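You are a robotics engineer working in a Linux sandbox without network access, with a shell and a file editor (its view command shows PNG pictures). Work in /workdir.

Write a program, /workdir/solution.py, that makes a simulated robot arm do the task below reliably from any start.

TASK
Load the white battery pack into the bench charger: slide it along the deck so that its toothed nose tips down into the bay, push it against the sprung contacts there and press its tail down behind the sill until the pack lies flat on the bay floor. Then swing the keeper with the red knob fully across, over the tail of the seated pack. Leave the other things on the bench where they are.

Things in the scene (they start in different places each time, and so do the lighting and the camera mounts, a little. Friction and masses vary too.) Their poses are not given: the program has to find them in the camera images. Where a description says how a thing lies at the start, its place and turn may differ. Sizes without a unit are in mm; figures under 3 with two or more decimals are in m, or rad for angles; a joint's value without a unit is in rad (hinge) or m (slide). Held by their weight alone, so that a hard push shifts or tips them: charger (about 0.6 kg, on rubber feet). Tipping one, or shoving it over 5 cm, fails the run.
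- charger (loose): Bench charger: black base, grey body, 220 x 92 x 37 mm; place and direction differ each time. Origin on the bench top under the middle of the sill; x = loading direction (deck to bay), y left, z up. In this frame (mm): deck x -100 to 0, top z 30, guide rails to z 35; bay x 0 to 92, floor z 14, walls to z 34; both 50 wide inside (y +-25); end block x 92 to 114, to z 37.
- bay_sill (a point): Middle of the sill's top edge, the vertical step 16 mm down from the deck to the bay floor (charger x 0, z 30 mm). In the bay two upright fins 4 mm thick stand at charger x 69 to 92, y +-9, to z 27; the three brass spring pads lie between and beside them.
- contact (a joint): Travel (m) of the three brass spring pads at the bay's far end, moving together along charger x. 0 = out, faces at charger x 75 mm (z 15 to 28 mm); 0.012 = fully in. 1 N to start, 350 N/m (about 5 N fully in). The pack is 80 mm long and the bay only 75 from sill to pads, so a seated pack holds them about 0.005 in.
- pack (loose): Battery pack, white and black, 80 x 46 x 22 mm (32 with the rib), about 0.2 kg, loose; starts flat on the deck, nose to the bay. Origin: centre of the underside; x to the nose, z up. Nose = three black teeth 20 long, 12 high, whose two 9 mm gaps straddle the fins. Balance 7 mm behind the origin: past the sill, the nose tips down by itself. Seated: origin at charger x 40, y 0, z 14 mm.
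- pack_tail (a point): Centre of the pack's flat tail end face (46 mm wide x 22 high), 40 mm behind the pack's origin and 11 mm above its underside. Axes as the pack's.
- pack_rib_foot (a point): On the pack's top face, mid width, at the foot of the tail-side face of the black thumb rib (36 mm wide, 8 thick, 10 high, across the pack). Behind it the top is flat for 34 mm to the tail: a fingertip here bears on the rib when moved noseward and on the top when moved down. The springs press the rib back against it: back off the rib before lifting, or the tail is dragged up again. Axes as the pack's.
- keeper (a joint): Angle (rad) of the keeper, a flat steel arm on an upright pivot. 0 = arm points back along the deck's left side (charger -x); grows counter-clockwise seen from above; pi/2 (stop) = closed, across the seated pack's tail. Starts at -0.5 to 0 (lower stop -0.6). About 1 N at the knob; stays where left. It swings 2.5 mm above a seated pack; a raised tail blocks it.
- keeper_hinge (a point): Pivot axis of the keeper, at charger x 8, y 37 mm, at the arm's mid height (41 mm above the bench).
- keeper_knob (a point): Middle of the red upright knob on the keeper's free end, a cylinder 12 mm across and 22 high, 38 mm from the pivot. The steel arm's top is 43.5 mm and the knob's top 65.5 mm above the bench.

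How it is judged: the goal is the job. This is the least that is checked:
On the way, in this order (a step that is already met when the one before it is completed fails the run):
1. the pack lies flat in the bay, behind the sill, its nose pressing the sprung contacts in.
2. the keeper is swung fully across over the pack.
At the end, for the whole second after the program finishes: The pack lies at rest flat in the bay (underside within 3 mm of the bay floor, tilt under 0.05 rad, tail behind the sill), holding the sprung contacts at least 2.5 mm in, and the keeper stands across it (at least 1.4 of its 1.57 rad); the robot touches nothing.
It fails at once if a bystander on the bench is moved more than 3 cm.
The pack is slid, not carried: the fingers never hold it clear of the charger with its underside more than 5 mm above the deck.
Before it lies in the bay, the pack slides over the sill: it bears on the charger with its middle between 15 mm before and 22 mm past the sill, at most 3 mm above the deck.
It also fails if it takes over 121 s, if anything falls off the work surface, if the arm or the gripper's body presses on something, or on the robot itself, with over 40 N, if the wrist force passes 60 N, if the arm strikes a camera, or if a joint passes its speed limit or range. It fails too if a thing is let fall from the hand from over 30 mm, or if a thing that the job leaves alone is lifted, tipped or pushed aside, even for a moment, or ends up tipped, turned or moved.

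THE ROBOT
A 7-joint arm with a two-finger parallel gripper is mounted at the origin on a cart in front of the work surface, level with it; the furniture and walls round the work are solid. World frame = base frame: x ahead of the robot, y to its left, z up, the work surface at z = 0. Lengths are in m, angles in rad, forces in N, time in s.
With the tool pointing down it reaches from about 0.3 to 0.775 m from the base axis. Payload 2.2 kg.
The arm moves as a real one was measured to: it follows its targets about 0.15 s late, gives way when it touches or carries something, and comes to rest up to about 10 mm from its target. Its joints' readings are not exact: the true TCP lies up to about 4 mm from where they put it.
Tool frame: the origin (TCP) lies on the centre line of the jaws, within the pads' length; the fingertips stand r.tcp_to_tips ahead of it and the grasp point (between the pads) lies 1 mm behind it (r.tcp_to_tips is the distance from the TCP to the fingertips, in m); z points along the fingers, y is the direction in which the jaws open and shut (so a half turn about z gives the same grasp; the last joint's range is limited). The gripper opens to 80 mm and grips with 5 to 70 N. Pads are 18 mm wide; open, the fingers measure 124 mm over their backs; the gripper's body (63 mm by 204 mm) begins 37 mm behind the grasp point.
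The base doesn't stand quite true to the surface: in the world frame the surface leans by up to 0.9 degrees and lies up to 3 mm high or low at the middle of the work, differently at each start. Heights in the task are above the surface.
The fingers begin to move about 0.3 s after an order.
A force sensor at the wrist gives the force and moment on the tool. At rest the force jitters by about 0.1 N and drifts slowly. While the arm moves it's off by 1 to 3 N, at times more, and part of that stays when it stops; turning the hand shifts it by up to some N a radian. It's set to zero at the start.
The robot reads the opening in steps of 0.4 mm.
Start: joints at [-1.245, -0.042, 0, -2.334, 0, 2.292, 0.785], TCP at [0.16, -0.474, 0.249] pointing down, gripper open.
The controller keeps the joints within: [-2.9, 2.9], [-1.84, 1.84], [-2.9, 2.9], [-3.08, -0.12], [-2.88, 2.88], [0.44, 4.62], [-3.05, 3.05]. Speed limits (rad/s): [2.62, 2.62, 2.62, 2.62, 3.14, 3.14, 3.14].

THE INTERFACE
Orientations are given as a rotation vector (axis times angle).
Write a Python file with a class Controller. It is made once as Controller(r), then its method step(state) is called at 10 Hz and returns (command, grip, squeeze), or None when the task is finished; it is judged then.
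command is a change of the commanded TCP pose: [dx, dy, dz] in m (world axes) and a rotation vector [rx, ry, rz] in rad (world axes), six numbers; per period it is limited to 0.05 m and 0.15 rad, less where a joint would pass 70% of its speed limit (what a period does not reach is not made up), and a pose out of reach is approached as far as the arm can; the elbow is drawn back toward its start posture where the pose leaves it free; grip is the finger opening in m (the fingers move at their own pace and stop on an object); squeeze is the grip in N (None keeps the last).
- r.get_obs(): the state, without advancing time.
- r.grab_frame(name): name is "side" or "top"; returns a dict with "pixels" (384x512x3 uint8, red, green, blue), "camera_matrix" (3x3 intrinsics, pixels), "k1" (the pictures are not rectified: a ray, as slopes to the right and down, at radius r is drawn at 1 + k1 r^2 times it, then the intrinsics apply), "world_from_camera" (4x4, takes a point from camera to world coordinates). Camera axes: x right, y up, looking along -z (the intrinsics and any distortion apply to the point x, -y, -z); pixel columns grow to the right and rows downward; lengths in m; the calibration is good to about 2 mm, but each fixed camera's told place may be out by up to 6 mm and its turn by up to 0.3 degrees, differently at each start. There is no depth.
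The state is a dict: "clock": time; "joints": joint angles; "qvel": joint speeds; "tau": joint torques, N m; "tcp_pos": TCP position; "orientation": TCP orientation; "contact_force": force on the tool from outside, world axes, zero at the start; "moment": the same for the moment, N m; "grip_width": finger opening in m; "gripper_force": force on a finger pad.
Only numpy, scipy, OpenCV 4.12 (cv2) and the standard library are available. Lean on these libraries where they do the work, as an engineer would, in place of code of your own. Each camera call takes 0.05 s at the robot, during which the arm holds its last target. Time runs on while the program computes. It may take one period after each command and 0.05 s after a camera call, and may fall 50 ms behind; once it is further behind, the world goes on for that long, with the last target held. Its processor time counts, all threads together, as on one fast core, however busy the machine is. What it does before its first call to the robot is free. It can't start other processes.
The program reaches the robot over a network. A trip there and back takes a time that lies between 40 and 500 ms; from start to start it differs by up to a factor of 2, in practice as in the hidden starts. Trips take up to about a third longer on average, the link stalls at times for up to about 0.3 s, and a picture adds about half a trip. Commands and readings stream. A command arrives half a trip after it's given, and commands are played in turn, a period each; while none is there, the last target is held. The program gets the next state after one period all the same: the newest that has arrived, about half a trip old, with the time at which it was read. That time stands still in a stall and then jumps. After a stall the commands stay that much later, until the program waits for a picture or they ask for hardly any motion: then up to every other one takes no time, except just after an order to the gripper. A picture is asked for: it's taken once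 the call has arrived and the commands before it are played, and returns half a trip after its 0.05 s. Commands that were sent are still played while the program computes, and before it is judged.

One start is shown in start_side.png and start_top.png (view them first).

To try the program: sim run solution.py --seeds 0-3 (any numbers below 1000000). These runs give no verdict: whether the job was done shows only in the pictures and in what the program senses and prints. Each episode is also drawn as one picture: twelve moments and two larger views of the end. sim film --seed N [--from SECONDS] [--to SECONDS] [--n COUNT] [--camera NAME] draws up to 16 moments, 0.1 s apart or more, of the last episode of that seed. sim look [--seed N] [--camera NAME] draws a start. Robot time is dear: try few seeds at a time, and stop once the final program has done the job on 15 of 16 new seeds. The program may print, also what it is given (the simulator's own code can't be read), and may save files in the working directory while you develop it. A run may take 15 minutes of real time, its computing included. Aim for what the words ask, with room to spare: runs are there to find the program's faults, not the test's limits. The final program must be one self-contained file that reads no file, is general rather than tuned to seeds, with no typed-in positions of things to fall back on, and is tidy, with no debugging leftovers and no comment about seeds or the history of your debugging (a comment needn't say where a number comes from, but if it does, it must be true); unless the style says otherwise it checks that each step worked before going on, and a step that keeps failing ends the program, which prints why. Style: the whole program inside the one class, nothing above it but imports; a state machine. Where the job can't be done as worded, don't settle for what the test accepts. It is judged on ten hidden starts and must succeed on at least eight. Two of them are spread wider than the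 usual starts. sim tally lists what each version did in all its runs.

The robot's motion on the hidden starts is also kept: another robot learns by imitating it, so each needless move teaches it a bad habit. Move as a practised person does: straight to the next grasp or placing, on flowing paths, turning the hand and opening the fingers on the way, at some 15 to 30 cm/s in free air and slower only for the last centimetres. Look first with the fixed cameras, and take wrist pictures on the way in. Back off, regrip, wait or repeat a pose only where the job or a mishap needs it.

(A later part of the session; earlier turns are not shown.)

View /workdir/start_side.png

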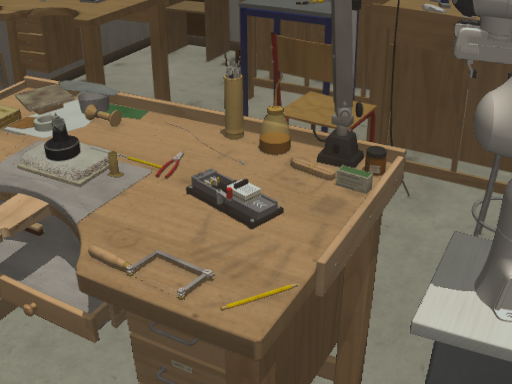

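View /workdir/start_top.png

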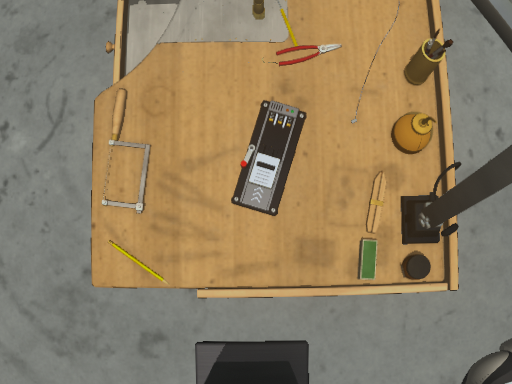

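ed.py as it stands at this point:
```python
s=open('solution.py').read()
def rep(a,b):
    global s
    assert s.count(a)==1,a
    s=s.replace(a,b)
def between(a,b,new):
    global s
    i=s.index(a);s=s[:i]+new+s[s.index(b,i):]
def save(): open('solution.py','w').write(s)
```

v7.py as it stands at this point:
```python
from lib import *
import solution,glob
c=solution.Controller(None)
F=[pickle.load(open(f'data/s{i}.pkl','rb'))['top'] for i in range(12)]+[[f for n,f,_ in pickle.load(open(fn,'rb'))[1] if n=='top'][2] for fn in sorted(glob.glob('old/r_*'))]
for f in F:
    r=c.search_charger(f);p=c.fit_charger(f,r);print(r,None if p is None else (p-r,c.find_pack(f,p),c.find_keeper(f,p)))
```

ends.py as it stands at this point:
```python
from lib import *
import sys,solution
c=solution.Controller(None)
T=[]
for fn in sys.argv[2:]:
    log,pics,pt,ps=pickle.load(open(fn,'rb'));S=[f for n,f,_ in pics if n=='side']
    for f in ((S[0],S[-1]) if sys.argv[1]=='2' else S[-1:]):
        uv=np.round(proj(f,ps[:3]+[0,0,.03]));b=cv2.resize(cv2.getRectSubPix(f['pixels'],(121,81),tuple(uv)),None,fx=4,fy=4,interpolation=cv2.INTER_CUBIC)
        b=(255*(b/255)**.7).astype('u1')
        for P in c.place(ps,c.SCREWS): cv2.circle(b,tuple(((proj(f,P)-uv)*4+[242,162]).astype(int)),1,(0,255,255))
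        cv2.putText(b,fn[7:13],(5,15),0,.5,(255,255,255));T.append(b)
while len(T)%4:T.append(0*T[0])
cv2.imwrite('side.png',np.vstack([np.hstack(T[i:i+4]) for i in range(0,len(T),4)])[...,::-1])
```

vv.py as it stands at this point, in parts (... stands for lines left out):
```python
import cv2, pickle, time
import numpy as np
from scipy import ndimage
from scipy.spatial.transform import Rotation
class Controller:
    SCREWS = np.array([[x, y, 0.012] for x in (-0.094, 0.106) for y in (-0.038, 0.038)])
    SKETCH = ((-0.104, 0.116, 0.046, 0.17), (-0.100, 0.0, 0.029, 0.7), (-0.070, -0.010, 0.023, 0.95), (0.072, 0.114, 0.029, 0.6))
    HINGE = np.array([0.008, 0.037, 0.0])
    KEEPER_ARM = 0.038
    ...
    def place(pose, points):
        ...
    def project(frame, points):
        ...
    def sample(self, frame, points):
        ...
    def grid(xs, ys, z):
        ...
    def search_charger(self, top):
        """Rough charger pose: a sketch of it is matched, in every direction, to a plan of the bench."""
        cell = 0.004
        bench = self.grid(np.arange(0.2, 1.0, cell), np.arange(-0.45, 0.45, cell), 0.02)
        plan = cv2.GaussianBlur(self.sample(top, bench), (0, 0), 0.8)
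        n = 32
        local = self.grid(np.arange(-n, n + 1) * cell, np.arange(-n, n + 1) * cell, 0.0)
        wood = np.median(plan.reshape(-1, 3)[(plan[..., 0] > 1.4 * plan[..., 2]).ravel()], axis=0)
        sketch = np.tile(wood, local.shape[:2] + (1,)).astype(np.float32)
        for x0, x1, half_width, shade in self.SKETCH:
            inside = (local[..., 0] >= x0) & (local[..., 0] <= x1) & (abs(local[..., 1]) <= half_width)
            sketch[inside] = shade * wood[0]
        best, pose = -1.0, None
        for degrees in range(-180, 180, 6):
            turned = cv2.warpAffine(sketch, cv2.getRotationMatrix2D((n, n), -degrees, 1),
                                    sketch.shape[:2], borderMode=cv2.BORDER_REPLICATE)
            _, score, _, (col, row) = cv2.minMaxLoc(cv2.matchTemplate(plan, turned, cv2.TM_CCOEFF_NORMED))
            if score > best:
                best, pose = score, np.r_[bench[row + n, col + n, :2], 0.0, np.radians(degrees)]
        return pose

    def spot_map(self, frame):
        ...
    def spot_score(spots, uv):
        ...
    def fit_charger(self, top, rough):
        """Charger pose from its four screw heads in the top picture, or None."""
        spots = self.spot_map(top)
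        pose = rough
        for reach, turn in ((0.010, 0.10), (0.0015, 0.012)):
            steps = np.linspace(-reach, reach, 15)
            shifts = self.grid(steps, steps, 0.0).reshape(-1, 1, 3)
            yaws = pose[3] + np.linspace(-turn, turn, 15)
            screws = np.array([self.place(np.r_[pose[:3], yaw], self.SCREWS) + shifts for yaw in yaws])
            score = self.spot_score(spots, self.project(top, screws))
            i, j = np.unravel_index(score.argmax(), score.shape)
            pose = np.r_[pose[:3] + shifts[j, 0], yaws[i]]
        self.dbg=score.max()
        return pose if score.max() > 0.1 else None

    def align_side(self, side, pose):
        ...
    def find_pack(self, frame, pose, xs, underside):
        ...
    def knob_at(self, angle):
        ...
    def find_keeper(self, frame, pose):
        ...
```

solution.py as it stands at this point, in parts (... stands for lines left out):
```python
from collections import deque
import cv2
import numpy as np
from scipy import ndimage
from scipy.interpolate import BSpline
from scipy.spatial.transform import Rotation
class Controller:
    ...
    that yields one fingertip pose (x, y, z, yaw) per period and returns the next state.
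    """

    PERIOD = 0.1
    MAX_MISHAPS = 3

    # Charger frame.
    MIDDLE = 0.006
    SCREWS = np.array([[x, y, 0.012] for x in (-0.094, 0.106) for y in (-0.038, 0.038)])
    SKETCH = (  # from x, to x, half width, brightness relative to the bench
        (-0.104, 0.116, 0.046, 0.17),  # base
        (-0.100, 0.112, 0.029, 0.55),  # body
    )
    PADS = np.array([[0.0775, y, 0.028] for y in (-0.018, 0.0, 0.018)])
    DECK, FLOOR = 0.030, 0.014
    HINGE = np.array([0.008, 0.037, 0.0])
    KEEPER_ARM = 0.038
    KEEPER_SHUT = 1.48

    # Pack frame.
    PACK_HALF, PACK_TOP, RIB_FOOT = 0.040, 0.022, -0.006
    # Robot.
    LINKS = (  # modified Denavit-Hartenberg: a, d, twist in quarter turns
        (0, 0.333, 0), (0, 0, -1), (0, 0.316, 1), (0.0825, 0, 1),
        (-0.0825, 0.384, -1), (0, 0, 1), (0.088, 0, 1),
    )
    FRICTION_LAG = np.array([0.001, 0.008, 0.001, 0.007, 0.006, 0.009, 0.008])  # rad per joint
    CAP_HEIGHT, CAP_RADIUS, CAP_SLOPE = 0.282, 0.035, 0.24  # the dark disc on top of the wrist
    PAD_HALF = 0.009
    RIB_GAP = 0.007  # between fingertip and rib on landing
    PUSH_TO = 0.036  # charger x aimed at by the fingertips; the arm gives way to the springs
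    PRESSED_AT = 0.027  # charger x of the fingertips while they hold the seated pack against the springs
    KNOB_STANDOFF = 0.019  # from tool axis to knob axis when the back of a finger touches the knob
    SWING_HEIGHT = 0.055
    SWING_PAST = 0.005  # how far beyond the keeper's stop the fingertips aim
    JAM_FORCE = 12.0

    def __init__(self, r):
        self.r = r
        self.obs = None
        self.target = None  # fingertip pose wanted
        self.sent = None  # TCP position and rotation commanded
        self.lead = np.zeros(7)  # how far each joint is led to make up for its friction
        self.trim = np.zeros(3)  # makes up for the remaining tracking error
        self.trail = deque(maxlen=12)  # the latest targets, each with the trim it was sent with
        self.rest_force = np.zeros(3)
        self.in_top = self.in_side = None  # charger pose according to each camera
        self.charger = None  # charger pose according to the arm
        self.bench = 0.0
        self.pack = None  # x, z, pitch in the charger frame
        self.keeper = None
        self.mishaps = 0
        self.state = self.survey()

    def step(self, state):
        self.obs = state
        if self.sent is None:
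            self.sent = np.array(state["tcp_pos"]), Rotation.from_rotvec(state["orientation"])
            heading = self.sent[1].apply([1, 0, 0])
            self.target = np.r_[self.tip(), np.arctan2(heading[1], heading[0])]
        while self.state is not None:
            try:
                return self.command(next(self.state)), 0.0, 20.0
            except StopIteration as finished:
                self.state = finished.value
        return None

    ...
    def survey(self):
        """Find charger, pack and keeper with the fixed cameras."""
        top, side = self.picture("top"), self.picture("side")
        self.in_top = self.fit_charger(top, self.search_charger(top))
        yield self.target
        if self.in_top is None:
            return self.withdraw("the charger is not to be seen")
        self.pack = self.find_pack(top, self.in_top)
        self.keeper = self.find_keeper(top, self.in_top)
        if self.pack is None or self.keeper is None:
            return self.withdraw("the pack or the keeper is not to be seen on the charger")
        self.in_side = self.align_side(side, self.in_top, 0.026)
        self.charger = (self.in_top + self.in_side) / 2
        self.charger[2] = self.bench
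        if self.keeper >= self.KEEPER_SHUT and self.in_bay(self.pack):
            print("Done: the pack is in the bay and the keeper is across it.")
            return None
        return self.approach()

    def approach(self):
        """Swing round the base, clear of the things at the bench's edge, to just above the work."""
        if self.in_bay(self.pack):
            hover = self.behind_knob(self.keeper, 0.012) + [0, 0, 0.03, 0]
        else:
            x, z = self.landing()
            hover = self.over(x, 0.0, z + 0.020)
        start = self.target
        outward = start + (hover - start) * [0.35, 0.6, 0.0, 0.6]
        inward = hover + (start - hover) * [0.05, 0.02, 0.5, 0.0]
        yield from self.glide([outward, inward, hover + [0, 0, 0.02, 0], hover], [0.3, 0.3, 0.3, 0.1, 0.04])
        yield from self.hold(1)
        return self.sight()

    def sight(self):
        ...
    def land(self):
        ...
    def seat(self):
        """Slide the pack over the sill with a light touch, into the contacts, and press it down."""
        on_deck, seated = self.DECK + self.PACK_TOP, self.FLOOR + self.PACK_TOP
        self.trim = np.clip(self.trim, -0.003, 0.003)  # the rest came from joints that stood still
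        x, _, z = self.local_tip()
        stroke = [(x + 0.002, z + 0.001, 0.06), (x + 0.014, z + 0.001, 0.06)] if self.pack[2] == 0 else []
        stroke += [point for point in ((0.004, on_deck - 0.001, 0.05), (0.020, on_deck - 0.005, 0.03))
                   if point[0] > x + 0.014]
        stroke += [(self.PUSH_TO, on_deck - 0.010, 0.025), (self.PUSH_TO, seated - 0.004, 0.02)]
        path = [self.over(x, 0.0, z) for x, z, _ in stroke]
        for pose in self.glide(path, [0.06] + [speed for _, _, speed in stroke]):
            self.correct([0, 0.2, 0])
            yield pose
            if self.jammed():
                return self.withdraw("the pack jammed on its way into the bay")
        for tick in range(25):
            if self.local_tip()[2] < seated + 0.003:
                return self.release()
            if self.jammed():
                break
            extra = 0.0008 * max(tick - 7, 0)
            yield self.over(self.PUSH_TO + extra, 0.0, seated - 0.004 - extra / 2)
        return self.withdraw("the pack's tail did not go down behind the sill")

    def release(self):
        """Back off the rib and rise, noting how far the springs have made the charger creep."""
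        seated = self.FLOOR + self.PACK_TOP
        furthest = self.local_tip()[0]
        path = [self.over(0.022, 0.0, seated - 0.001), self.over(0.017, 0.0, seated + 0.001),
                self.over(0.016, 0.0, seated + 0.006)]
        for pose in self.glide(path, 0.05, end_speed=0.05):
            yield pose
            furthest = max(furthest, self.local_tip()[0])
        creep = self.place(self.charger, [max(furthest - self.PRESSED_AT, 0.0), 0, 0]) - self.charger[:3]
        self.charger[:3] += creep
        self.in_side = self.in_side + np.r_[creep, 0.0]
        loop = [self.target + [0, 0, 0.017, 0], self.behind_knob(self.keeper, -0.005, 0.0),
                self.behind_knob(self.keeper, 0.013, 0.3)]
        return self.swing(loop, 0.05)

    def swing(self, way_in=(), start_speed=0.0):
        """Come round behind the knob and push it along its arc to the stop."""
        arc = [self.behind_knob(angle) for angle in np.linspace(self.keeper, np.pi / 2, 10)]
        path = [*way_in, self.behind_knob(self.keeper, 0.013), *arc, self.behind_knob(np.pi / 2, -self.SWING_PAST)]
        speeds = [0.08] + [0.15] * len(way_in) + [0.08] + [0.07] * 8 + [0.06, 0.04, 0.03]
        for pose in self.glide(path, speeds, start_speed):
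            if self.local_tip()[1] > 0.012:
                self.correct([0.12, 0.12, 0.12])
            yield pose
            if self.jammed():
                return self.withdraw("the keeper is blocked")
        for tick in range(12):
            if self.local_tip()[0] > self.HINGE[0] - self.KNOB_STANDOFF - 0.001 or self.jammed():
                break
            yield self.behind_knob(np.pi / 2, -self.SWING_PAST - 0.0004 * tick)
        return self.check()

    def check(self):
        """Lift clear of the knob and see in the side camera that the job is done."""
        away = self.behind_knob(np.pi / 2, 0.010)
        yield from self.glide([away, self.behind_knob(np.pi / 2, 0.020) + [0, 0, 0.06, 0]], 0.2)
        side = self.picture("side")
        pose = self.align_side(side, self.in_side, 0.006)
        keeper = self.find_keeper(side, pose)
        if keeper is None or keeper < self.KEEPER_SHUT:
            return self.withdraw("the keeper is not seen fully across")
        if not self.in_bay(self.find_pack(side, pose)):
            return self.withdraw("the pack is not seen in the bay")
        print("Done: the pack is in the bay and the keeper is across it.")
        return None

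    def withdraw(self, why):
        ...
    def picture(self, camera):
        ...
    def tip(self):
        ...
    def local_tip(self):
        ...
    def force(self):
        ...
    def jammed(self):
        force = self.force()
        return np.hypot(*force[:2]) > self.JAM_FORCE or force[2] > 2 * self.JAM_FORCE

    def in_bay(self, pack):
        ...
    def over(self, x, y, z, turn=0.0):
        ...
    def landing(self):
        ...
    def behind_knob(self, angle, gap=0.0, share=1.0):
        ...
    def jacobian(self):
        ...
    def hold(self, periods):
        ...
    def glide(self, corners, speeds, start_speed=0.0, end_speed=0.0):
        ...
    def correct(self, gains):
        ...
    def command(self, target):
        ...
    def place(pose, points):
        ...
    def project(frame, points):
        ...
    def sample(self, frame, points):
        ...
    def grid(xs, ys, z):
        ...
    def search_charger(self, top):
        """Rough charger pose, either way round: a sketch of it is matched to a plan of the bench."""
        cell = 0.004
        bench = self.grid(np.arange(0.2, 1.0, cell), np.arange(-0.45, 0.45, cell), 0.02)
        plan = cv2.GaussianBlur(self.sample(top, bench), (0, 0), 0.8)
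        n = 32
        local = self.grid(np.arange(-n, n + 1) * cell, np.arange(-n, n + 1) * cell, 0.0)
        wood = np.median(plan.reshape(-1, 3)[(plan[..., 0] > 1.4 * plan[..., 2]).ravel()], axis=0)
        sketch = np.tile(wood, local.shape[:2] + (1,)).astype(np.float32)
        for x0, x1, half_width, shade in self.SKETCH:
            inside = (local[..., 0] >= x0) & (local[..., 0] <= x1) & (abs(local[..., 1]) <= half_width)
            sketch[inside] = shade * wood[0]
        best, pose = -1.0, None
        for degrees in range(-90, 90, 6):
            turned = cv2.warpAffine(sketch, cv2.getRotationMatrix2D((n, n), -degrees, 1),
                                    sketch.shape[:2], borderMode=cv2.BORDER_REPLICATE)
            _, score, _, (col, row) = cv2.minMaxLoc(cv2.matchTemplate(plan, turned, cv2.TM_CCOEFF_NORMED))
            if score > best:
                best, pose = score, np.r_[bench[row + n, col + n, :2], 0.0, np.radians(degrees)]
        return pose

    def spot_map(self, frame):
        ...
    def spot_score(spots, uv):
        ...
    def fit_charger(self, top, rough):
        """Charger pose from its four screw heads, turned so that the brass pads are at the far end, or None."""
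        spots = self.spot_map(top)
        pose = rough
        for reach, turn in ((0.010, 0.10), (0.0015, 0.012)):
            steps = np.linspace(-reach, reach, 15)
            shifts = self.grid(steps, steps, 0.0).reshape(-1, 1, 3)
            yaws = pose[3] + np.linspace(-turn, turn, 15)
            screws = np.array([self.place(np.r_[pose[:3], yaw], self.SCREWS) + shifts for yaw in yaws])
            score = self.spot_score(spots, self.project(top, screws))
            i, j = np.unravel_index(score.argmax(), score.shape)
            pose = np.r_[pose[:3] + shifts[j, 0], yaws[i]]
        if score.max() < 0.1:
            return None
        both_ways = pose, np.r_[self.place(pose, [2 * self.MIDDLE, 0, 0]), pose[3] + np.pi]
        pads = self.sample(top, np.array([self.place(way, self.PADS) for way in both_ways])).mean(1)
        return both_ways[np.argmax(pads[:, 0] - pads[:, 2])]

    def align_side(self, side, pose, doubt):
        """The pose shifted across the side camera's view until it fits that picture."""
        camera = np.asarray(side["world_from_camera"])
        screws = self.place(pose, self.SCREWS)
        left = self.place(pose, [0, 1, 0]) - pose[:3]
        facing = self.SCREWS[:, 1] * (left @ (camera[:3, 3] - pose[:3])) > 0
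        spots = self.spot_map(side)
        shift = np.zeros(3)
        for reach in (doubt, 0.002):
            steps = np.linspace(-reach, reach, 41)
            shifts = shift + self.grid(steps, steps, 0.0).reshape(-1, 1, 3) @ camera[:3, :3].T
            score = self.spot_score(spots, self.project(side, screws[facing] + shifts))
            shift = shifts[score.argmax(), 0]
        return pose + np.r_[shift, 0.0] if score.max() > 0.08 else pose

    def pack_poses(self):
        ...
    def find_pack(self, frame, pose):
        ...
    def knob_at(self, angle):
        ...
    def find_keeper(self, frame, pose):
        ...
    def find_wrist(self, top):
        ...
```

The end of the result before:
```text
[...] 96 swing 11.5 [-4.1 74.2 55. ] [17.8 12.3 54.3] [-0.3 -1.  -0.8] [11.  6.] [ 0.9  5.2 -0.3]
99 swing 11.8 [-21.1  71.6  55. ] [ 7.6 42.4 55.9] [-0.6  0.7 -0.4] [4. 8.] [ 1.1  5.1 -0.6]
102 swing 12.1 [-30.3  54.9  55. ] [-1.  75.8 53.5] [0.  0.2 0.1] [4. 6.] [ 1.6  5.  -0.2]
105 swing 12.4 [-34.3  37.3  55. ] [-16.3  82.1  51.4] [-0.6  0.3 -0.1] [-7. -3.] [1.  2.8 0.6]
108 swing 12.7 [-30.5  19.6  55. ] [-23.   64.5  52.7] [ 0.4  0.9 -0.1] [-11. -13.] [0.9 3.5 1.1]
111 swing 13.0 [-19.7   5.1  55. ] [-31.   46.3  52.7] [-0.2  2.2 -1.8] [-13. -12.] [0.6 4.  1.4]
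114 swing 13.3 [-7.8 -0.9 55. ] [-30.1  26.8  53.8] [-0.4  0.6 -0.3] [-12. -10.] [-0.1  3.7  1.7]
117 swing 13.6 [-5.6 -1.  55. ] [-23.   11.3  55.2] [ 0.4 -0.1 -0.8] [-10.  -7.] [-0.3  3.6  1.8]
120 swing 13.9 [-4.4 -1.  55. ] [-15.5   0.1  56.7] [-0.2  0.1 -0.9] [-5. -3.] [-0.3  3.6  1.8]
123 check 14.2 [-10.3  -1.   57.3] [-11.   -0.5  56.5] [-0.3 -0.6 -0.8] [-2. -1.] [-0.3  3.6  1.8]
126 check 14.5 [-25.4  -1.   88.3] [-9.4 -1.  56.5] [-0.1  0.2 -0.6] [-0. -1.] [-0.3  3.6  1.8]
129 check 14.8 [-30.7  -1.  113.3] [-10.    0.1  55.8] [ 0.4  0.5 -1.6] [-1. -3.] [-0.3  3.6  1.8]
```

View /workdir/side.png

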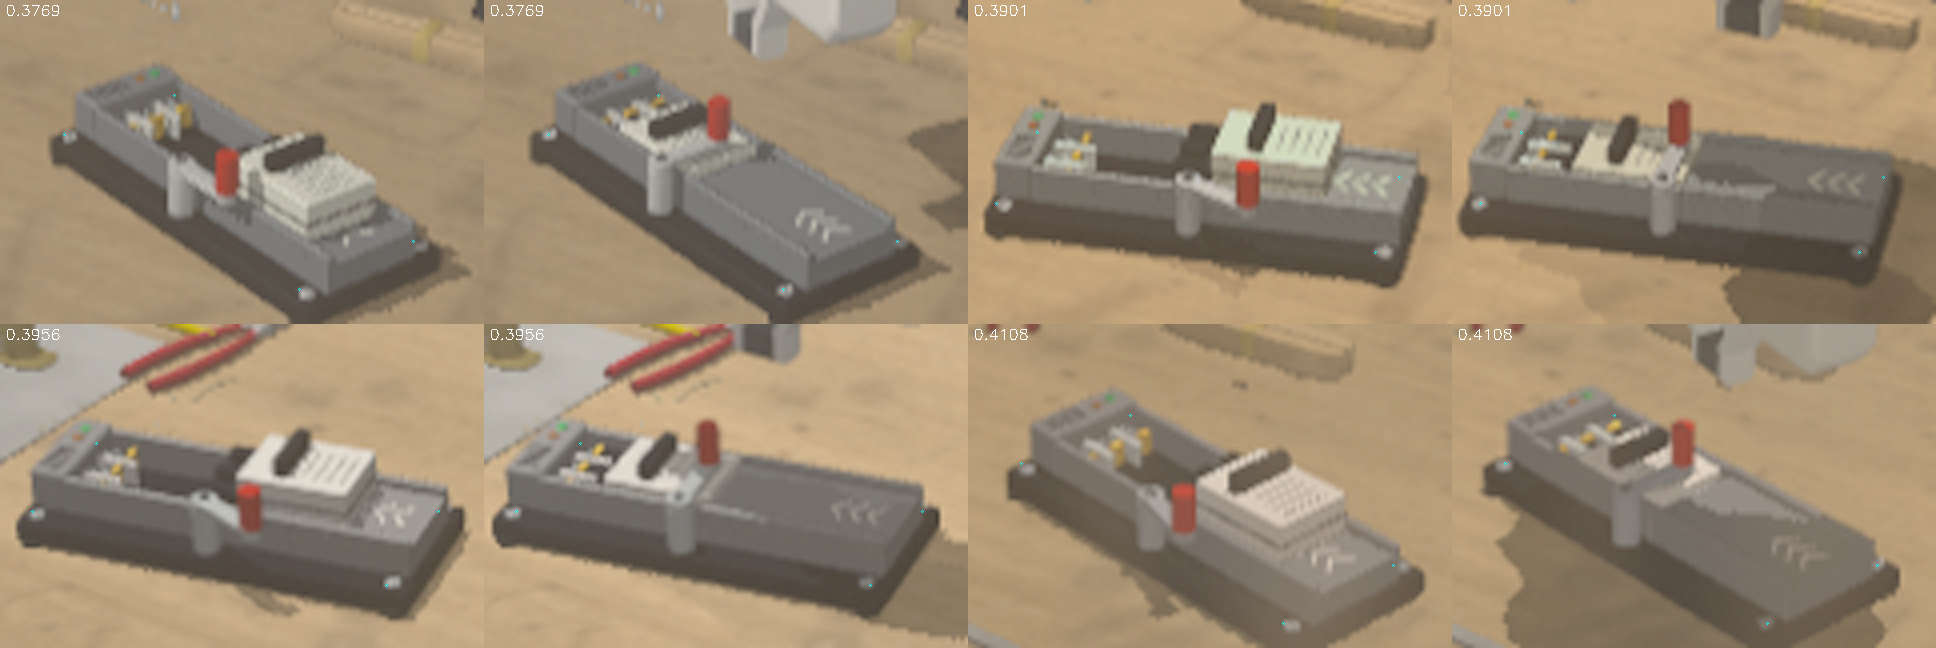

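```bash
cd /workdir; python3 - <<'E'
from ed import *
between('        (-0.100, 0.112','    DECK, FLOOR','''        (-0.100, 0.000, 0.029, 0.70),  # deck
        (-0.070, -0.010, 0.023, 0.95),  # pack
        (0.072, 0.114, 0.029, 0.60),  # contacts and end block
    )
''')
rep('    MIDDLE = 0.006\n','')
rep('range(-90, 90, 6)','range(-180, 180, 6)')
rep('pose, either way round: a sketch of it is matched to','pose: a sketch of it is matched, in every direction, to')
between('        """Charger pose from its four','    def align_side','''        """Charger pose from its four screw heads in the top picture, or None."""
        spots = self.spot_map(top)
        pose = rough
        for reach, turn in ((0.016, 0.14), (0.0015, 0.015)):
            steps = np.linspace(-reach, reach, 23)
            shifts = self.grid(steps, steps, 0.0).reshape(-1, 1, 3)
            yaws = pose[3] + np.linspace(-turn, turn, 19)
            screws = np.array([self.place(np.r_[pose[:3], yaw], self.SCREWS) + shifts for yaw in yaws])
            score = self.spot_score(spots, self.project(top, screws))
            i, j = np.unravel_index(score.argmax(), score.shape)
            pose = np.r_[pose[:3] + shifts[j, 0], yaws[i]]
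        return pose if score.max() > 0.1 else None

''')
between('        self.in_top = self.fit_charger','        self.pack = self.find_pack','''        pose = None if self.in_top is None else self.fit_charger(top, self.in_top)
        if pose is None:
            pose = self.fit_charger(top, self.search_charger(top))
        yield self.target
        if pose is None:
            return self.withdraw("the charger is not to be seen")
        self.in_top = pose
''')
between('        outward = start','        inward =','''        bearing = 0.35 * np.arctan2(start[1], start[0]) + 0.65 * np.arctan2(hover[1], hover[0])
        via = np.r_[self.SWING_IN_RADIUS * np.array([np.cos(bearing), np.sin(bearing)]),
                    start[2], 0.4 * start[3] + 0.6 * hover[3]]
        if np.linalg.norm((hover - start)[:2]) < 0.3:
            via = np.r_[(start[:2] + hover[:2]) / 2, via[2:]]
''')
rep('[outward, inward,','[via, inward,')
rep('    PAD_HALF = 0.009\n','    PAD_HALF = 0.009\n\n    # Motion.\n    TRANSIT_RADIUS = 0.42  # from the base axis, on the way in\n')
rep('self.SWING_IN_RADIUS','self.TRANSIT_RADIUS')
between('        stroke += [(self.PUSH_TO','        path = [self.over(x, 0.0, z) for','''        stroke += [(self.PUSH_TO - 0.001, on_deck - 0.008, 0.03), (self.PUSH_TO + 0.001, on_deck - 0.011, 0.015),
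                   (self.PUSH_TO, seated - 0.003, 0.018)]
''')
rep('seated - 0.004 - extra','seated - 0.003 - extra')
between('        creep = self.place','        loop =','''        creep = np.r_[self.place(self.charger, [max(furthest - self.PRESSED_AT, 0.0), 0, 0]) - self.charger[:3], 0]
        self.charger, self.in_top, self.in_side = self.charger + creep, self.in_top + creep, self.in_side + creep
''')
rep('SWING_PAST = 0.005','SWING_PAST = 0.007')
between('        for tick in range(12)','        return self.check()','''        for _ in range(12):
            if self.local_tip()[0] > self.HINGE[0] - self.KNOB_STANDOFF - 0.007 or self.jammed():
                break
            yield self.target
''')
between('        """Lift clear of the knob','        away =','''        """Lift clear and see that the keeper is across, which it can only be over a seated pack."""
''')
between('        pose = self.align_side(side, self.in_side','        print("Done','''        keeper = self.find_keeper(side, self.align_side(side, self.in_side, 0.006))
        if keeper is None or keeper < self.KEEPER_SHUT:
            return self.withdraw("the keeper is not seen fully across")
''')
rep('''        force = self.force()
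''','''        """Whether a high force lasts longer than the click of the pack dropping in."""
        force = np.median(self.forces, axis=0) - self.rest_force
''')
rep('''        self.obs = state
''','''        self.obs = state
        self.forces.append(state["contact_force"])
''')
rep('''        self.rest_force = np.zeros(3)
''','''        self.forces = deque(maxlen=7)
        self.rest_force = np.zeros(3)
''')
save()
E
python3 v7.py | cut -c1-200
cat > inj.txt <<'E'
    def seat(s):
        if s.mishaps==0:
            yield from s.glide([s.over(0,0,.052),s.over(.02,0,.048)],.04)
            yield from s.hold(7)
            return s.withdraw('INJECTED half push')
        return (yield from super().seat())
    def swing(s,*a):
        s.SWING_PAST=-.006 if a else .007
        return super().swing(*a)
E
rm data/r_*; python3 mk.py inj.txt; sim run dev.py --seeds 2-3
```

```text
[ 0.632  -0.006   0.     -0.4189] (array([0.0009, 0.0003, 0.    , 0.0278]), array([-0.0215,  0.03  ,  0.    ]), np.float64(-0.1999999999999995))
[0.624  0.098  0.     0.3142] (array([0.0021, 0.0001, 0.    , 0.0433]), array([-0.033,  0.03 ,  0.   ]), np.float64(-0.21999999999999953))
[ 0.624  -0.078   0.     -0.3142] (array([ 0.0012, -0.0015,  0.    , -0.0139]), array([-0.027,  0.03 ,  0.   ]), np.float64(-0.36999999999999966))
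[ 0.488  -0.098   0.      0.1047] (array([ 0.0013,  0.0008,  0.    , -0.0328]), array([-0.0385,  0.03  ,  0.    ]), np.float64(-0.12999999999999945))
[ 0.608   0.002   0.     -0.3142] (array([ 0.001 ,  0.0001,  0.    , -0.0261]), array([-0.0255,  0.03  ,  0.    ]), np.float64(-0.04999999999999938))
[ 0.648  -0.066   0.     -0.2094] (array([0.0029, 0.001 , 0.    , 0.0344]), array([-0.0395,  0.03  ,  0.    ]), np.float64(-0.46999999999999975))
[ 0.648  -0.022   0.     -0.1047] (array([-0.0053,  0.0017,  0.    ,  0.0067]), array([-0.018,  0.03 ,  0.   ]), np.float64(-0.15999999999999948))
[ 0.612  -0.038   0.     -0.2094] (array([ 0.0041,  0.0003,  0.    , -0.0072]), array([-0.0345,  0.03  ,  0.    ]), np.float64(-0.08999999999999941))
[ 0.508  -0.03    0.      0.2094] (array([-0.0006, -0.0004,  0.    ,  0.0189]), array([-0.02,  0.03,  0.  ]), np.float64(-0.44999999999999973))
[0.708  0.062  0.     0.2094] (array([-0.0001,  0.0004,  0.    ,  0.0089]), array([-0.024,  0.03 ,  0.   ]), np.float64(-0.5099999999999998))
[ 0.568   0.062   0.     -0.3142] (array([0.0022, 0.001 , 0.    , 0.0311]), array([-0.0275,  0.03  ,  0.    ]), np.float64(-0.2899999999999996))
[ 0.524  -0.038   0.     -0.4189] (array([0.0057, 0.0017, 0.    , 0.0417]), array([-0.0375,  0.03  ,  0.    ]), np.float64(-0.02999999999999936))
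[ 0.54   -0.042   0.      2.8274] (array([ 0.0045,  0.0007,  0.    , -0.0622]), array([-0.0475,  0.03  ,  0.    ]), np.float64(1.630000000000002))
[ 0.544  -0.022   0.      0.2094] None
[0.748  0.07   0.     0.2094] None
[ 0.34    0.066   0.     -0.1047] None
seed 2: ran (35.73 s, 0.3 s of it while the program computed)
  peaks (forces smoothed over 0.04 s; joint_speed as a share of its limit): {'wrist_N': 7.87, 'joint_speed': 0.47}
  printed:
    pack [-0.027  0.03   0.   ] 0.94515735 [-0.31 -0.28 -0.26 -0.26]
    keeper -0.37 0.662925
    side [ 0.0034  0.0044 -0.0038] 0.2566659
    wrist [0.0034 0.0006 0.    ] 0.56815404
    Looking again: INJECTED half push.
    pack [0.0322 0.0228 0.221 ] 0.97142416 [0.95 0.74 0.5  0.24]
    keeper -0.35 0.6346944
    side [ 0.0029  0.0041 -0.0038] 0.22912508
    wrist [0.0034 0.0023 0.    ] 0.5232161
    side [0.0018 0.0005 0.0007] 0.276442
    keeper 1.21 0.53198254
    Looking again: the keeper is not seen fully across.
    pack [0.04  0.014 0.   ] 0.88592774 [0.89 0.73 0.51 0.24]
    keeper 1.34 0.6602705
    side [ 0.0027  0.004  -0.0038] 0.23987293
    wrist [0.0038 0.0023 0.    ] 0.5606892
    side [0.0035 0.0007 0.002 ] 0.26002648
    keeper 1.53 0.52800316
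    Done: the pack is in the bay and the keeper is across it.
    data/r_0.3899.pkl trim [0.0056 0.0003 0.0014] bench 0.0015 [ 0.628 -0.083  0.002 -0.333]
seed 3: ran (37.51 s, 0.28 s of it while the program computed)
  peaks (forces smoothed over 0.04 s; joint_speed as a share of its limit): {'wrist_N': 17.98, 'joint_speed': 0.5}
  printed:
    pack [-0.0385  0.03    0.    ] 0.9181579 [-0.   -0.06 -0.09 -0.11]
    keeper -0.13 0.63015765
    side [ 0.002  -0.0003  0.0023] 0.2209385
    wrist [-0.0006 -0.0036  0.    ] 0.56650746
    Looking again: INJECTED half push.
    pack [0.0312 0.0229 0.2241] 0.9576741 [0.89 0.7  0.49 0.26]
    keeper -0.12 0.61774176
    side [ 0.0019 -0.0004  0.0023] 0.21688932
    wrist [-0.0007 -0.0024  0.    ] 0.5726925
    side [ 0.0003  0.0009 -0.0011] 0.14818999
    keeper 1.39 0.45370328
    Looking again: the keeper is not seen fully across.
    pack [0.04  0.014 0.   ] 0.8980639 [0.9  0.76 0.55 0.35]
    keeper 1.39 0.51908076
    side [ 0.002  -0.      0.0018] 0.20745885
    wrist [-0.0008 -0.0026  0.    ] 0.59247303
    side [ 0.0006  0.0008 -0.0007] 0.14355983
    keeper 1.56 0.46540245
    Done: the pack is in the bay and the keeper is across it.
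    data/r_0.3882.pkl trim [0.0004 0.0004 0.0017] bench -0.0029 [ 0.496 -0.094 -0.003  0.07 ]
seed 2 drawn, picture: /workdir/pics/film_26_2.png
seed 3 drawn, picture: /workdir/pics/film_26_3.png
2 run
```

```bash
cd /workdir; python3 - <<'E'
from ed import *
between('        pose = None if self.in_top','        self.in_side = self.align_side','''        pose = self.fit_charger(top, self.search_charger(top) if self.in_top is None else self.in_top)
        yield self.target
        if pose is None:
            return self.withdraw("the charger is not to be seen")
        self.pack = self.find_pack(top, pose)
        self.keeper = self.find_keeper(top, pose)
        if self.pack is None or self.keeper is None:
            return self.withdraw("the pack or the keeper is not to be seen on the charger")
        self.in_top = pose
''')
rep('        self.bench = 0.0\n','        self.bench = 0.0  # height of the bench under the charger, found by touch\n')
rep('        self.keeper = None\n','        self.keeper = None  # angle\n')
between('        stroke = [(x + 0.002','        path = [self.over(x, 0.0, z) for','''        # Points (x, z, speed). Skimming the pack's top closes the gap to the rib, so that the nose tips early.
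        skim = [(x + 0.002, z + 0.001, 0.06), (x + 0.014, z + 0.001, 0.06)] if self.pack[2] == 0 else []
        slide = [(0.004, on_deck - 0.001, 0.05), (0.020, on_deck - 0.005, 0.03)]
        press = [(self.PUSH_TO - 0.001, on_deck - 0.008, 0.03), (self.PUSH_TO + 0.001, on_deck - 0.011, 0.015),
                 (self.PUSH_TO, seated - 0.003, 0.018)]
        stroke = skim + [point for point in slide if point[0] > x + 0.014] + press
''')
rep('# the rest came from joints that stood still','# a sliding arm needs less than a slowly sinking one')
rep('        for tick in range(25):','        for tick in range(25):  # wait for the late readings, then push on if the tail is still up')
save()
E
sed -n 1,300p solution.py; rm data/r_*; python3 mk.py; sim run dev.py --seeds 100-107 | grep -v drawn; python3 ends.py 1 data/r_*
```

View /workdir/side.png

```text
from collections import deque

import cv2
import numpy as np
from scipy import ndimage
from scipy.interpolate import BSpline
from scipy.spatial.transform import Rotation


class Controller:
    """Slides the battery pack into the charger with shut fingers, then pushes the keeper across.

    States: survey > approach > sight > land > seat > release > swing > check. After a mishap the hand
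    withdraws, and a new survey decides where to take the job up again. Each state is a generator
    that yields one fingertip pose (x, y, z, yaw) per period and returns the next state.
    """

    PERIOD = 0.1
    MAX_MISHAPS = 3

    # Charger frame.
    SCREWS = np.array([[x, y, 0.012] for x in (-0.094, 0.106) for y in (-0.038, 0.038)])
    SKETCH = (  # from x, to x, half width, brightness relative to the bench
        (-0.104, 0.116, 0.046, 0.17),  # base
        (-0.100, 0.000, 0.029, 0.70),  # deck
        (-0.070, -0.010, 0.023, 0.95),  # pack
        (0.072, 0.114, 0.029, 0.60),  # contacts and end block
    )
    DECK, FLOOR = 0.030, 0.014
    HINGE = np.array([0.008, 0.037, 0.0])
    KEEPER_ARM = 0.038
    KEEPER_SHUT = 1.48

    # Pack frame.
    PACK_HALF, PACK_TOP, RIB_FOOT = 0.040, 0.022, -0.006

    # Robot.
    LINKS = (  # modified Denavit-Hartenberg: a, d, twist in quarter turns
        (0, 0.333, 0), (0, 0, -1), (0, 0.316, 1), (0.0825, 0, 1),
        (-0.0825, 0.384, -1), (0, 0, 1), (0.088, 0, 1),
    )
    FRICTION_LAG = np.array([0.001, 0.008, 0.001, 0.007, 0.006, 0.009, 0.008])  # rad per joint
    CAP_HEIGHT, CAP_RADIUS, CAP_SLOPE = 0.282, 0.035, 0.24  # the dark disc on top of the wrist
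    PAD_HALF = 0.009

    # Motion.
    TRANSIT_RADIUS = 0.42  # from the base axis, on the way in
    RIB_GAP = 0.007  # between fingertip and rib on landing
    PUSH_TO = 0.036  # charger x aimed at by the fingertips; the arm gives way to the springs
    PRESSED_AT = 0.027  # charger x of the fingertips while they hold the seated pack against the springs
    KNOB_STANDOFF = 0.019  # from tool axis to knob axis when the back of a finger touches the knob
    SWING_HEIGHT = 0.055
    SWING_PAST = 0.007  # how far beyond the keeper's stop the fingertips aim
    JAM_FORCE = 12.0

    def __init__(self, r):
        self.r = r
        self.obs = None
        self.target = None  # fingertip pose wanted
        self.sent = None  # TCP position and rotation commanded
        self.lead = np.zeros(7)  # how far each joint is led to make up for its friction
        self.trim = np.zeros(3)  # makes up for the remaining tracking error
        self.trail = deque(maxlen=12)  # the latest targets, each with the trim it was sent with
        self.forces = deque(maxlen=7)
        self.rest_force = np.zeros(3)
        self.in_top = self.in_side = None  # charger pose according to each camera
        self.charger = None  # charger pose according to the arm
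        self.bench = 0.0  # height of the bench under the charger, found by touch
        self.pack = None  # x, z, pitch in the charger frame
        self.keeper = None  # angle
        self.mishaps = 0
        self.state = self.survey()

    def step(self, state):
        self.obs = state
        self.forces.append(state["contact_force"])
        if self.sent is None:
            self.sent = np.array(state["tcp_pos"]), Rotation.from_rotvec(state["orientation"])
            heading = self.sent[1].apply([1, 0, 0])
            self.target = np.r_[self.tip(), np.arctan2(heading[1], heading[0])]
        while self.state is not None:
            try:
                return self.command(next(self.state)), 0.0, 20.0
            except StopIteration as finished:
                self.state = finished.value
        return None

    # ------------------------------------------------------------------ states

    def survey(self):
        """Find charger, pack and keeper with the fixed cameras."""
        top, side = self.picture("top"), self.picture("side")
        pose = self.fit_charger(top, self.search_charger(top) if self.in_top is None else self.in_top)
        yield self.target
        if pose is None:
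            return self.withdraw("the charger is not to be seen")
        self.pack = self.find_pack(top, pose)
        self.keeper = self.find_keeper(top, pose)
        if self.pack is None or self.keeper is None:
            return self.withdraw("the pack or the keeper is not to be seen on the charger")
        self.in_top = pose
        self.in_side = self.align_side(side, self.in_top, 0.026)
        self.charger = (self.in_top + self.in_side) / 2
        self.charger[2] = self.bench
        if self.keeper >= self.KEEPER_SHUT and self.in_bay(self.pack):
            print("Done: the pack is in the bay and the keeper is across it.")
            return None
        return self.approach()

    def approach(self):
        """Swing round the base, clear of the things at the bench's edge, to just above the work."""
        if self.in_bay(self.pack):
            hover = self.behind_knob(self.keeper, 0.012) + [0, 0, 0.03, 0]
        else:
            x, z = self.landing()
            hover = self.over(x, 0.0, z + 0.020)
        start = self.target
        bearing = 0.35 * np.arctan2(start[1], start[0]) + 0.65 * np.arctan2(hover[1], hover[0])
        via = np.r_[self.TRANSIT_RADIUS * np.array([np.cos(bearing), np.sin(bearing)]),
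                    start[2], 0.4 * start[3] + 0.6 * hover[3]]
        if np.linalg.norm((hover - start)[:2]) < 0.3:
            via = np.r_[(start[:2] + hover[:2]) / 2, via[2:]]
        inward = hover + (start - hover) * [0.05, 0.02, 0.5, 0.0]
        yield from self.glide([via, inward, hover + [0, 0, 0.02, 0], hover], [0.3, 0.3, 0.3, 0.1, 0.04])
        yield from self.hold(1)
        return self.sight()

    def sight(self):
        """See the wrist in the top camera, so that the errors of camera and arm cancel."""
        error = self.find_wrist(self.picture("top"))
        if error is None:
            return self.withdraw("the wrist is not to be seen in the top camera")
        self.charger = np.r_[self.in_top[:2] - error[:2], self.bench, self.in_top[3]]
        self.rest_force = np.array(self.obs["contact_force"])
        if self.in_bay(self.pack):
            return self.swing()
        return self.land()

    def land(self):
        """Set the fingertips on the pack behind the rib; the touch gives the bench's height."""
        x, z = self.landing()
        path = [self.over(x, 0.0, z + height) for height in (0.015, 0.008, -0.016)]
        for pose in self.glide(path, [0.04, 0.03, 0.014, 0.007]):
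            self.correct([0.1, 0.15, 0.1])
            yield pose
            if self.force()[2] > 1.5:
                break
        else:
            return self.withdraw("the fingertips did not meet the pack")
        high = self.local_tip()[2] - z
        if high > 0.008:
            return self.withdraw("the fingertips met something above the pack")
        if self.pack[2] == 0:
            self.bench += high
            self.charger[2] = self.bench
        return self.seat()

    def seat(self):
        """Slide the pack over the sill with a light touch, into the contacts, and press it down."""
        on_deck, seated = self.DECK + self.PACK_TOP, self.FLOOR + self.PACK_TOP
        self.trim = np.clip(self.trim, -0.003, 0.003)  # a sliding arm needs less than a slowly sinking one
        x, _, z = self.local_tip()
        # Points (x, z, speed). Skimming the pack's top closes the gap to the rib, so that the nose tips early.
        skim = [(x + 0.002, z + 0.001, 0.06), (x + 0.014, z + 0.001, 0.06)] if self.pack[2] == 0 else []
        slide = [(0.004, on_deck - 0.001, 0.05), (0.020, on_deck - 0.005, 0.03)]
        press = [(self.PUSH_TO - 0.001, on_deck - 0.008, 0.03), (self.PUSH_TO + 0.001, on_deck - 0.011, 0.015),
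                 (self.PUSH_TO, seated - 0.003, 0.018)]
        stroke = skim + [point for point in slide if point[0] > x + 0.014] + press
        path = [self.over(x, 0.0, z) for x, z, _ in stroke]
        for pose in self.glide(path, [0.06] + [speed for _, _, speed in stroke]):
            self.correct([0, 0.2, 0])
            yield pose
            if self.jammed():
                return self.withdraw("the pack jammed on its way into the bay")
        for tick in range(25):  # wait for the late readings, then push on if the tail is still up
            if self.local_tip()[2] < seated + 0.003:
                return self.release()
            if self.jammed():
                break
            extra = 0.0008 * max(tick - 7, 0)
            yield self.over(self.PUSH_TO + extra, 0.0, seated - 0.003 - extra / 2)
        return self.withdraw("the pack's tail did not go down behind the sill")

    def release(self):
        """Back off the rib and rise, noting how far the springs have made the charger creep."""
        seated = self.FLOOR + self.PACK_TOP
        furthest = self.local_tip()[0]
        path = [self.over(0.022, 0.0, seated - 0.001), self.over(0.017, 0.0, seated + 0.001),
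                self.over(0.016, 0.0, seated + 0.006)]
        for pose in self.glide(path, 0.05, end_speed=0.05):
            yield pose
            furthest = max(furthest, self.local_tip()[0])
        creep = np.r_[self.place(self.charger, [max(furthest - self.PRESSED_AT, 0.0), 0, 0]) - self.charger[:3], 0]
        self.charger, self.in_top, self.in_side = self.charger + creep, self.in_top + creep, self.in_side + creep
        loop = [self.target + [0, 0, 0.017, 0], self.behind_knob(self.keeper, -0.005, 0.0),
                self.behind_knob(self.keeper, 0.013, 0.3)]
        return self.swing(loop, 0.05)

    def swing(self, way_in=(), start_speed=0.0):
        """Come round behind the knob and push it along its arc to the stop."""
        arc = [self.behind_knob(angle) for angle in np.linspace(self.keeper, np.pi / 2, 10)]
        path = [*way_in, self.behind_knob(self.keeper, 0.013), *arc, self.behind_knob(np.pi / 2, -self.SWING_PAST)]
        speeds = [0.08] + [0.15] * len(way_in) + [0.08] + [0.07] * 8 + [0.06, 0.04, 0.03]
        for pose in self.glide(path, speeds, start_speed):
            if self.local_tip()[1] > 0.012:
                self.correct([0.12, 0.12, 0.12])
            yield pose
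            if self.jammed():
                return self.withdraw("the keeper is blocked")
        for _ in range(12):
            if self.local_tip()[0] > self.HINGE[0] - self.KNOB_STANDOFF - 0.007 or self.jammed():
                break
            yield self.target
        return self.check()

    def check(self):
        """Lift clear and see that the keeper is across, which it can only be over a seated pack."""
        away = self.behind_knob(np.pi / 2, 0.010)
        yield from self.glide([away, self.behind_knob(np.pi / 2, 0.020) + [0, 0, 0.06, 0]], 0.2)
        side = self.picture("side")
        keeper = self.find_keeper(side, self.align_side(side, self.in_side, 0.006))
        if keeper is None or keeper < self.KEEPER_SHUT:
            return self.withdraw("the keeper is not seen fully across")
        print("Done: the pack is in the bay and the keeper is across it.")
        return None

    def withdraw(self, why):
        """After a mishap, back off and uncover the charger for a new survey, or give up."""
        self.mishaps += 1
        if self.charger is not None and self.target[2] < 0.15:
            x, y, z = self.local_tip()
            back_off = [[x - 0.008, y, z], [x - 0.012, y, z + 0.004]] if z < 0.07 else []
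            path = [np.r_[self.place(self.charger, point), self.target[3]]
                    for point in back_off + [[x - 0.012, y, 0.15]]]
            aside = np.r_[self.charger[:2] + [-0.06, 0.19], 0.18, self.over(0, 0, 0)[3]]
            yield from self.glide(path + [aside], 0.25)
            yield from self.hold(2)
        if self.mishaps > self.MAX_MISHAPS:
            print(f"Giving up: {why}.")
            return None
        print(f"Looking again: {why}.")
        return self.survey()

    # ------------------------------------------------------------------ geometry and sensing

    def picture(self, camera):
        """Take a picture; by then all commands have been played and there are newer readings."""
        frame = self.r.grab_frame(camera)
        self.obs = self.r.get_obs()
        self.trail.extend([np.r_[self.target[:3], self.trim]] * self.trail.maxlen)
        return frame

    def tip(self):
        turn = Rotation.from_rotvec(self.obs["orientation"])
        return self.obs["tcp_pos"] + turn.apply([0, 0, self.r.tcp_to_tips])

    def local_tip(self):
        """Fingertip position in the charger frame."""
        return Rotation.from_euler("z", -self.charger[3]).apply(self.tip() - self.charger[:3])

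    def force(self):
        """Contact force along the charger's axes."""
        return Rotation.from_euler("z", -self.charger[3]).apply(self.obs["contact_force"] - self.rest_force)

    def jammed(self):
        """Whether a high force lasts longer than the click of the pack dropping in."""
        force = np.median(self.forces, axis=0) - self.rest_force
        return np.hypot(*force[:2]) > self.JAM_FORCE or force[2] > 2 * self.JAM_FORCE

    def in_bay(self, pack):
        return pack is not None and pack[0] > 0.036 and pack[1] < self.FLOOR + 0.004

    def over(self, x, y, z, turn=0.0):
        """Fingertip pose for a point of the charger frame; unturned, the jaws lie across the deck."""
        yaw = (self.charger[3] + np.pi / 2) % np.pi - np.pi / 2
        return np.r_[self.place(self.charger, [x, y, z]), yaw + turn]

    def landing(self):
        """Charger x and z of the fingertips when their rear edge rests on the pack behind the rib."""
        x, z, pitch = self.pack
        edge = [self.RIB_FOOT - self.RIB_GAP - 2 * self.PAD_HALF, 0, self.PACK_TOP]
        edge = Rotation.from_euler("y", pitch).apply(edge)
        return x + edge[0] + self.PAD_HALF, z + edge[2]

    def behind_knob(self, angle, gap=0.0, share=1.0):
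        """Fingertip pose a gap behind the keeper's knob, or a share of the way out from its pivot."""
        ahead = np.array([np.sin(angle), -np.cos(angle), 0.0])
        point = self.HINGE + share * (self.knob_at(angle) - self.HINGE) - (self.KNOB_STANDOFF + gap) * ahead
        return self.over(point[0], point[1], self.SWING_HEIGHT, np.interp(angle, [-0.6, np.pi / 2], [-0.35, 1.4]))

    def jacobian(self):
        turn, origin, columns = np.eye(3), np.zeros(3), []
        for (a, d, twist), angle in zip(self.LINKS, self.obs["joints"]):
            origin = origin + a * turn[:, 0]
            turn = turn @ Rotation.from_euler("XZ", [twist * np.pi / 2, angle]).as_matrix()
            origin = origin + d * turn[:, 2]
            columns.append(np.r_[np.cross(turn[:, 2], self.obs["tcp_pos"] - origin), turn[:, 2]])
        return np.array(columns).T

    # ------------------------------------------------------------------ motion
seed 100: ran (16.81 s, 0.31 s of it while the program computed)
  peaks (forces smoothed over 0.04 s; joint_speed as a share of its limit): {'wrist_N': 11.43, 'joint_speed': 0.38}
  printed:
    pack [-0.018  0.03   0.   ] 0.9761499 [ 0.12  0.05 -0.16 -0.2 ]
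    keeper -0.16 0.45973048
    side [ 0.0067  0.0064 -0.0042] 0.21668729
    wrist [-0.0032 -0.0082  0.    ] 0.45343545
    side [ 0.0002  0.0003 -0.0004] 0.24006177
    keeper 1.57 0.47197336
    Done: the pack is in the bay and the keeper is across it.
    data/r_0.3877.pkl trim [0.     0.003  0.0013] bench 0.0014 [ 0.588 -0.011  0.001 -0.367]
seed 101: ran (20.18 s, 0.29 s of it while the program computed)
  peaks (forces smoothed over 0.04 s; joint_speed as a share of its limit): {'wrist_N': 15.42, 'joint_speed': 0.38}
  printed:
    pack [-0.0345  0.03    0.    ] 0.92644876 [-0.14 -0.12 -0.13 -0.16]
    keeper -0.03 0.66056114
    side [ 0.0002 -0.0022  0.004 ] 0.2958308
    wrist [-0.0009 -0.0011  0.    ] 0.5233931
    side [ 0.0002  0.0003 -0.0004] 0.22572473
    keeper 1.54 0.41967988
    Done: the pack is in the bay and the keeper is across it.
    data/r_0.3679.pkl trim [-0.0004  0.0015  0.0012] bench -0.0014 [ 0.567  0.058 -0.001  0.074]
seed 102: ran (18.09 s, 0.29 s of it while the program computed)
  peaks (forces smoothed over 0.04 s; joint_speed as a share of its limit): {'wrist_N': 14.89, 'joint_speed': 0.37}
  printed:
    pack [-0.0255  0.03    0.    ] 0.95641786 [-0.19 -0.17 -0.15 -0.15]
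    keeper 0.01 0.5620536
    side [-0.0072 -0.0079  0.006 ] 0.1896938
    wrist [0.0045 0.0028 0.    ] 0.55787575
    side [0.0007 0.0003 0.0002] 0.17830476
    keeper 1.57 0.26101574
    Done: the pack is in the bay and the keeper is across it.
    data/r_0.4131.pkl trim [-0.0004  0.0009  0.0013] bench -0.0001 [ 0.579 -0.091 -0.    -0.161]
seed 103: ran (18.12 s, 0.29 s of it while the program computed)
  peaks (forces smoothed over 0.04 s; joint_speed as a share of its limit): {'wrist_N': 10.52, 'joint_speed': 0.36}
  printed:
    pack [-0.0215  0.03    0.    ] 0.9666707 [-0.02 -0.29 -0.29 -0.29]
    keeper -0.13 0.6810363
    side [-0.0042 -0.0036  0.0022] 0.25402737
    wrist [-0.0017  0.0094  0.    ] 0.5303799
    side [0.0031 0.0016 0.0001] 0.22454143
    keeper 1.56 0.4051038
    Done: the pack is in the bay and the keeper is across it.
    data/r_0.3841.pkl trim [ 0.0007 -0.0001  0.0007] bench 0.0003 [ 0.647 -0.078  0.     0.288]
seed 104: ran (17.14 s, 0.32 s of it while the program computed)
  peaks (forces smoothed over 0.04 s; joint_speed as a share of its limit): {'wrist_N': 14.58, 'joint_speed': 0.38}
  printed:
    pack [-0.031  0.03   0.   ] 0.9100085 [-0.18 -0.18 -0.19 -0.19]
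    keeper -0.16 0.66844726
    side [ 0.0023 -0.0006  0.0028] 0.24665499
    wrist [-0.0066  0.      0.    ] 0.5834142
    side [-0.0005  0.0002 -0.0007] 0.24109045
    keeper 1.58 0.45665318
    Done: the pack is in the bay and the keeper is across it.
    data/r_0.3924.pkl trim [0.0005 0.0028 0.0019] bench 0.0022 [ 0.536  0.025  0.002 -0.297]
seed 105: ran (18.78 s, 0.32 s of it while the program computed)
  peaks (forces smoothed over 0.04 s; joint_speed as a share of its limit): {'wrist_N': 16.92, 'joint_speed': 0.39}
  printed:
    pack [-0.0315  0.03    0.    ] 0.9320658 [-0.14 -0.16 -0.13 -0.12]
    keeper -0.18 0.5032876
    side [-0.0102 -0.0105  0.0081] 0.28628474
    wrist [0.0034 0.0071 0.    ] 0.54246575
    side [0.0014 0.0006 0.0003] 0.2718561
    keeper 1.59 0.45687184
    Done: the pack is in the bay and the keeper is across it.
    data/r_0.4040.pkl trim [-0.      0.0022  0.0014] bench 0.0047 [0.567 0.056 0.005 0.002]
seed 106: ran (16.31 s, 0.31 s of it while the program computed)
  peaks (forces smoothed over 0.04 s; joint_speed as a share of its limit): {'wrist_N': 8.73, 'joint_speed': 0.37}
  printed:
    pack [-0.019  0.03   0.   ] 0.9587353 [ 0.11 -0.03 -0.31 -0.35]
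    keeper -0.32 0.7966765
    side [0.0057 0.0011 0.0032] 0.18325435
    wrist [-0.0036 -0.0036  0.    ] 0.54384816
    side [0.0012 0.0005 0.0003] 0.12882772
    keeper 1.56 0.51239246
    Done: the pack is in the bay and the keeper is across it.
    data/r_0.3613.pkl trim [0.0002 0.0004 0.0006] bench 0.001 [ 0.604 -0.181  0.001 -0.033]
seed 107: ran (18.32 s, 0.33 s of it while the program computed)
  peaks (forces smoothed over 0.04 s; joint_speed as a share of its limit): {'wrist_N': 8.47, 'joint_speed': 0.37}
  printed:
    pack [-0.0295  0.03    0.    ] 0.94192576 [-0.07 -0.15 -0.16 -0.19]
    keeper -0.43 0.62945074
    side [ 0.0064  0.0051 -0.0024] 0.32241645
    wrist [-0.0013 -0.0051  0.    ] 0.5155865
    side [ 0.0019  0.0011 -0.0001] 0.31734237
    keeper 1.56 0.46531418
    Done: the pack is in the bay and the keeper is across it.
    data/r_0.3908.pkl trim [-0.001   0.0013  0.0007] bench 0.0012 [0.649 0.09  0.001 0.189]
8 run
```

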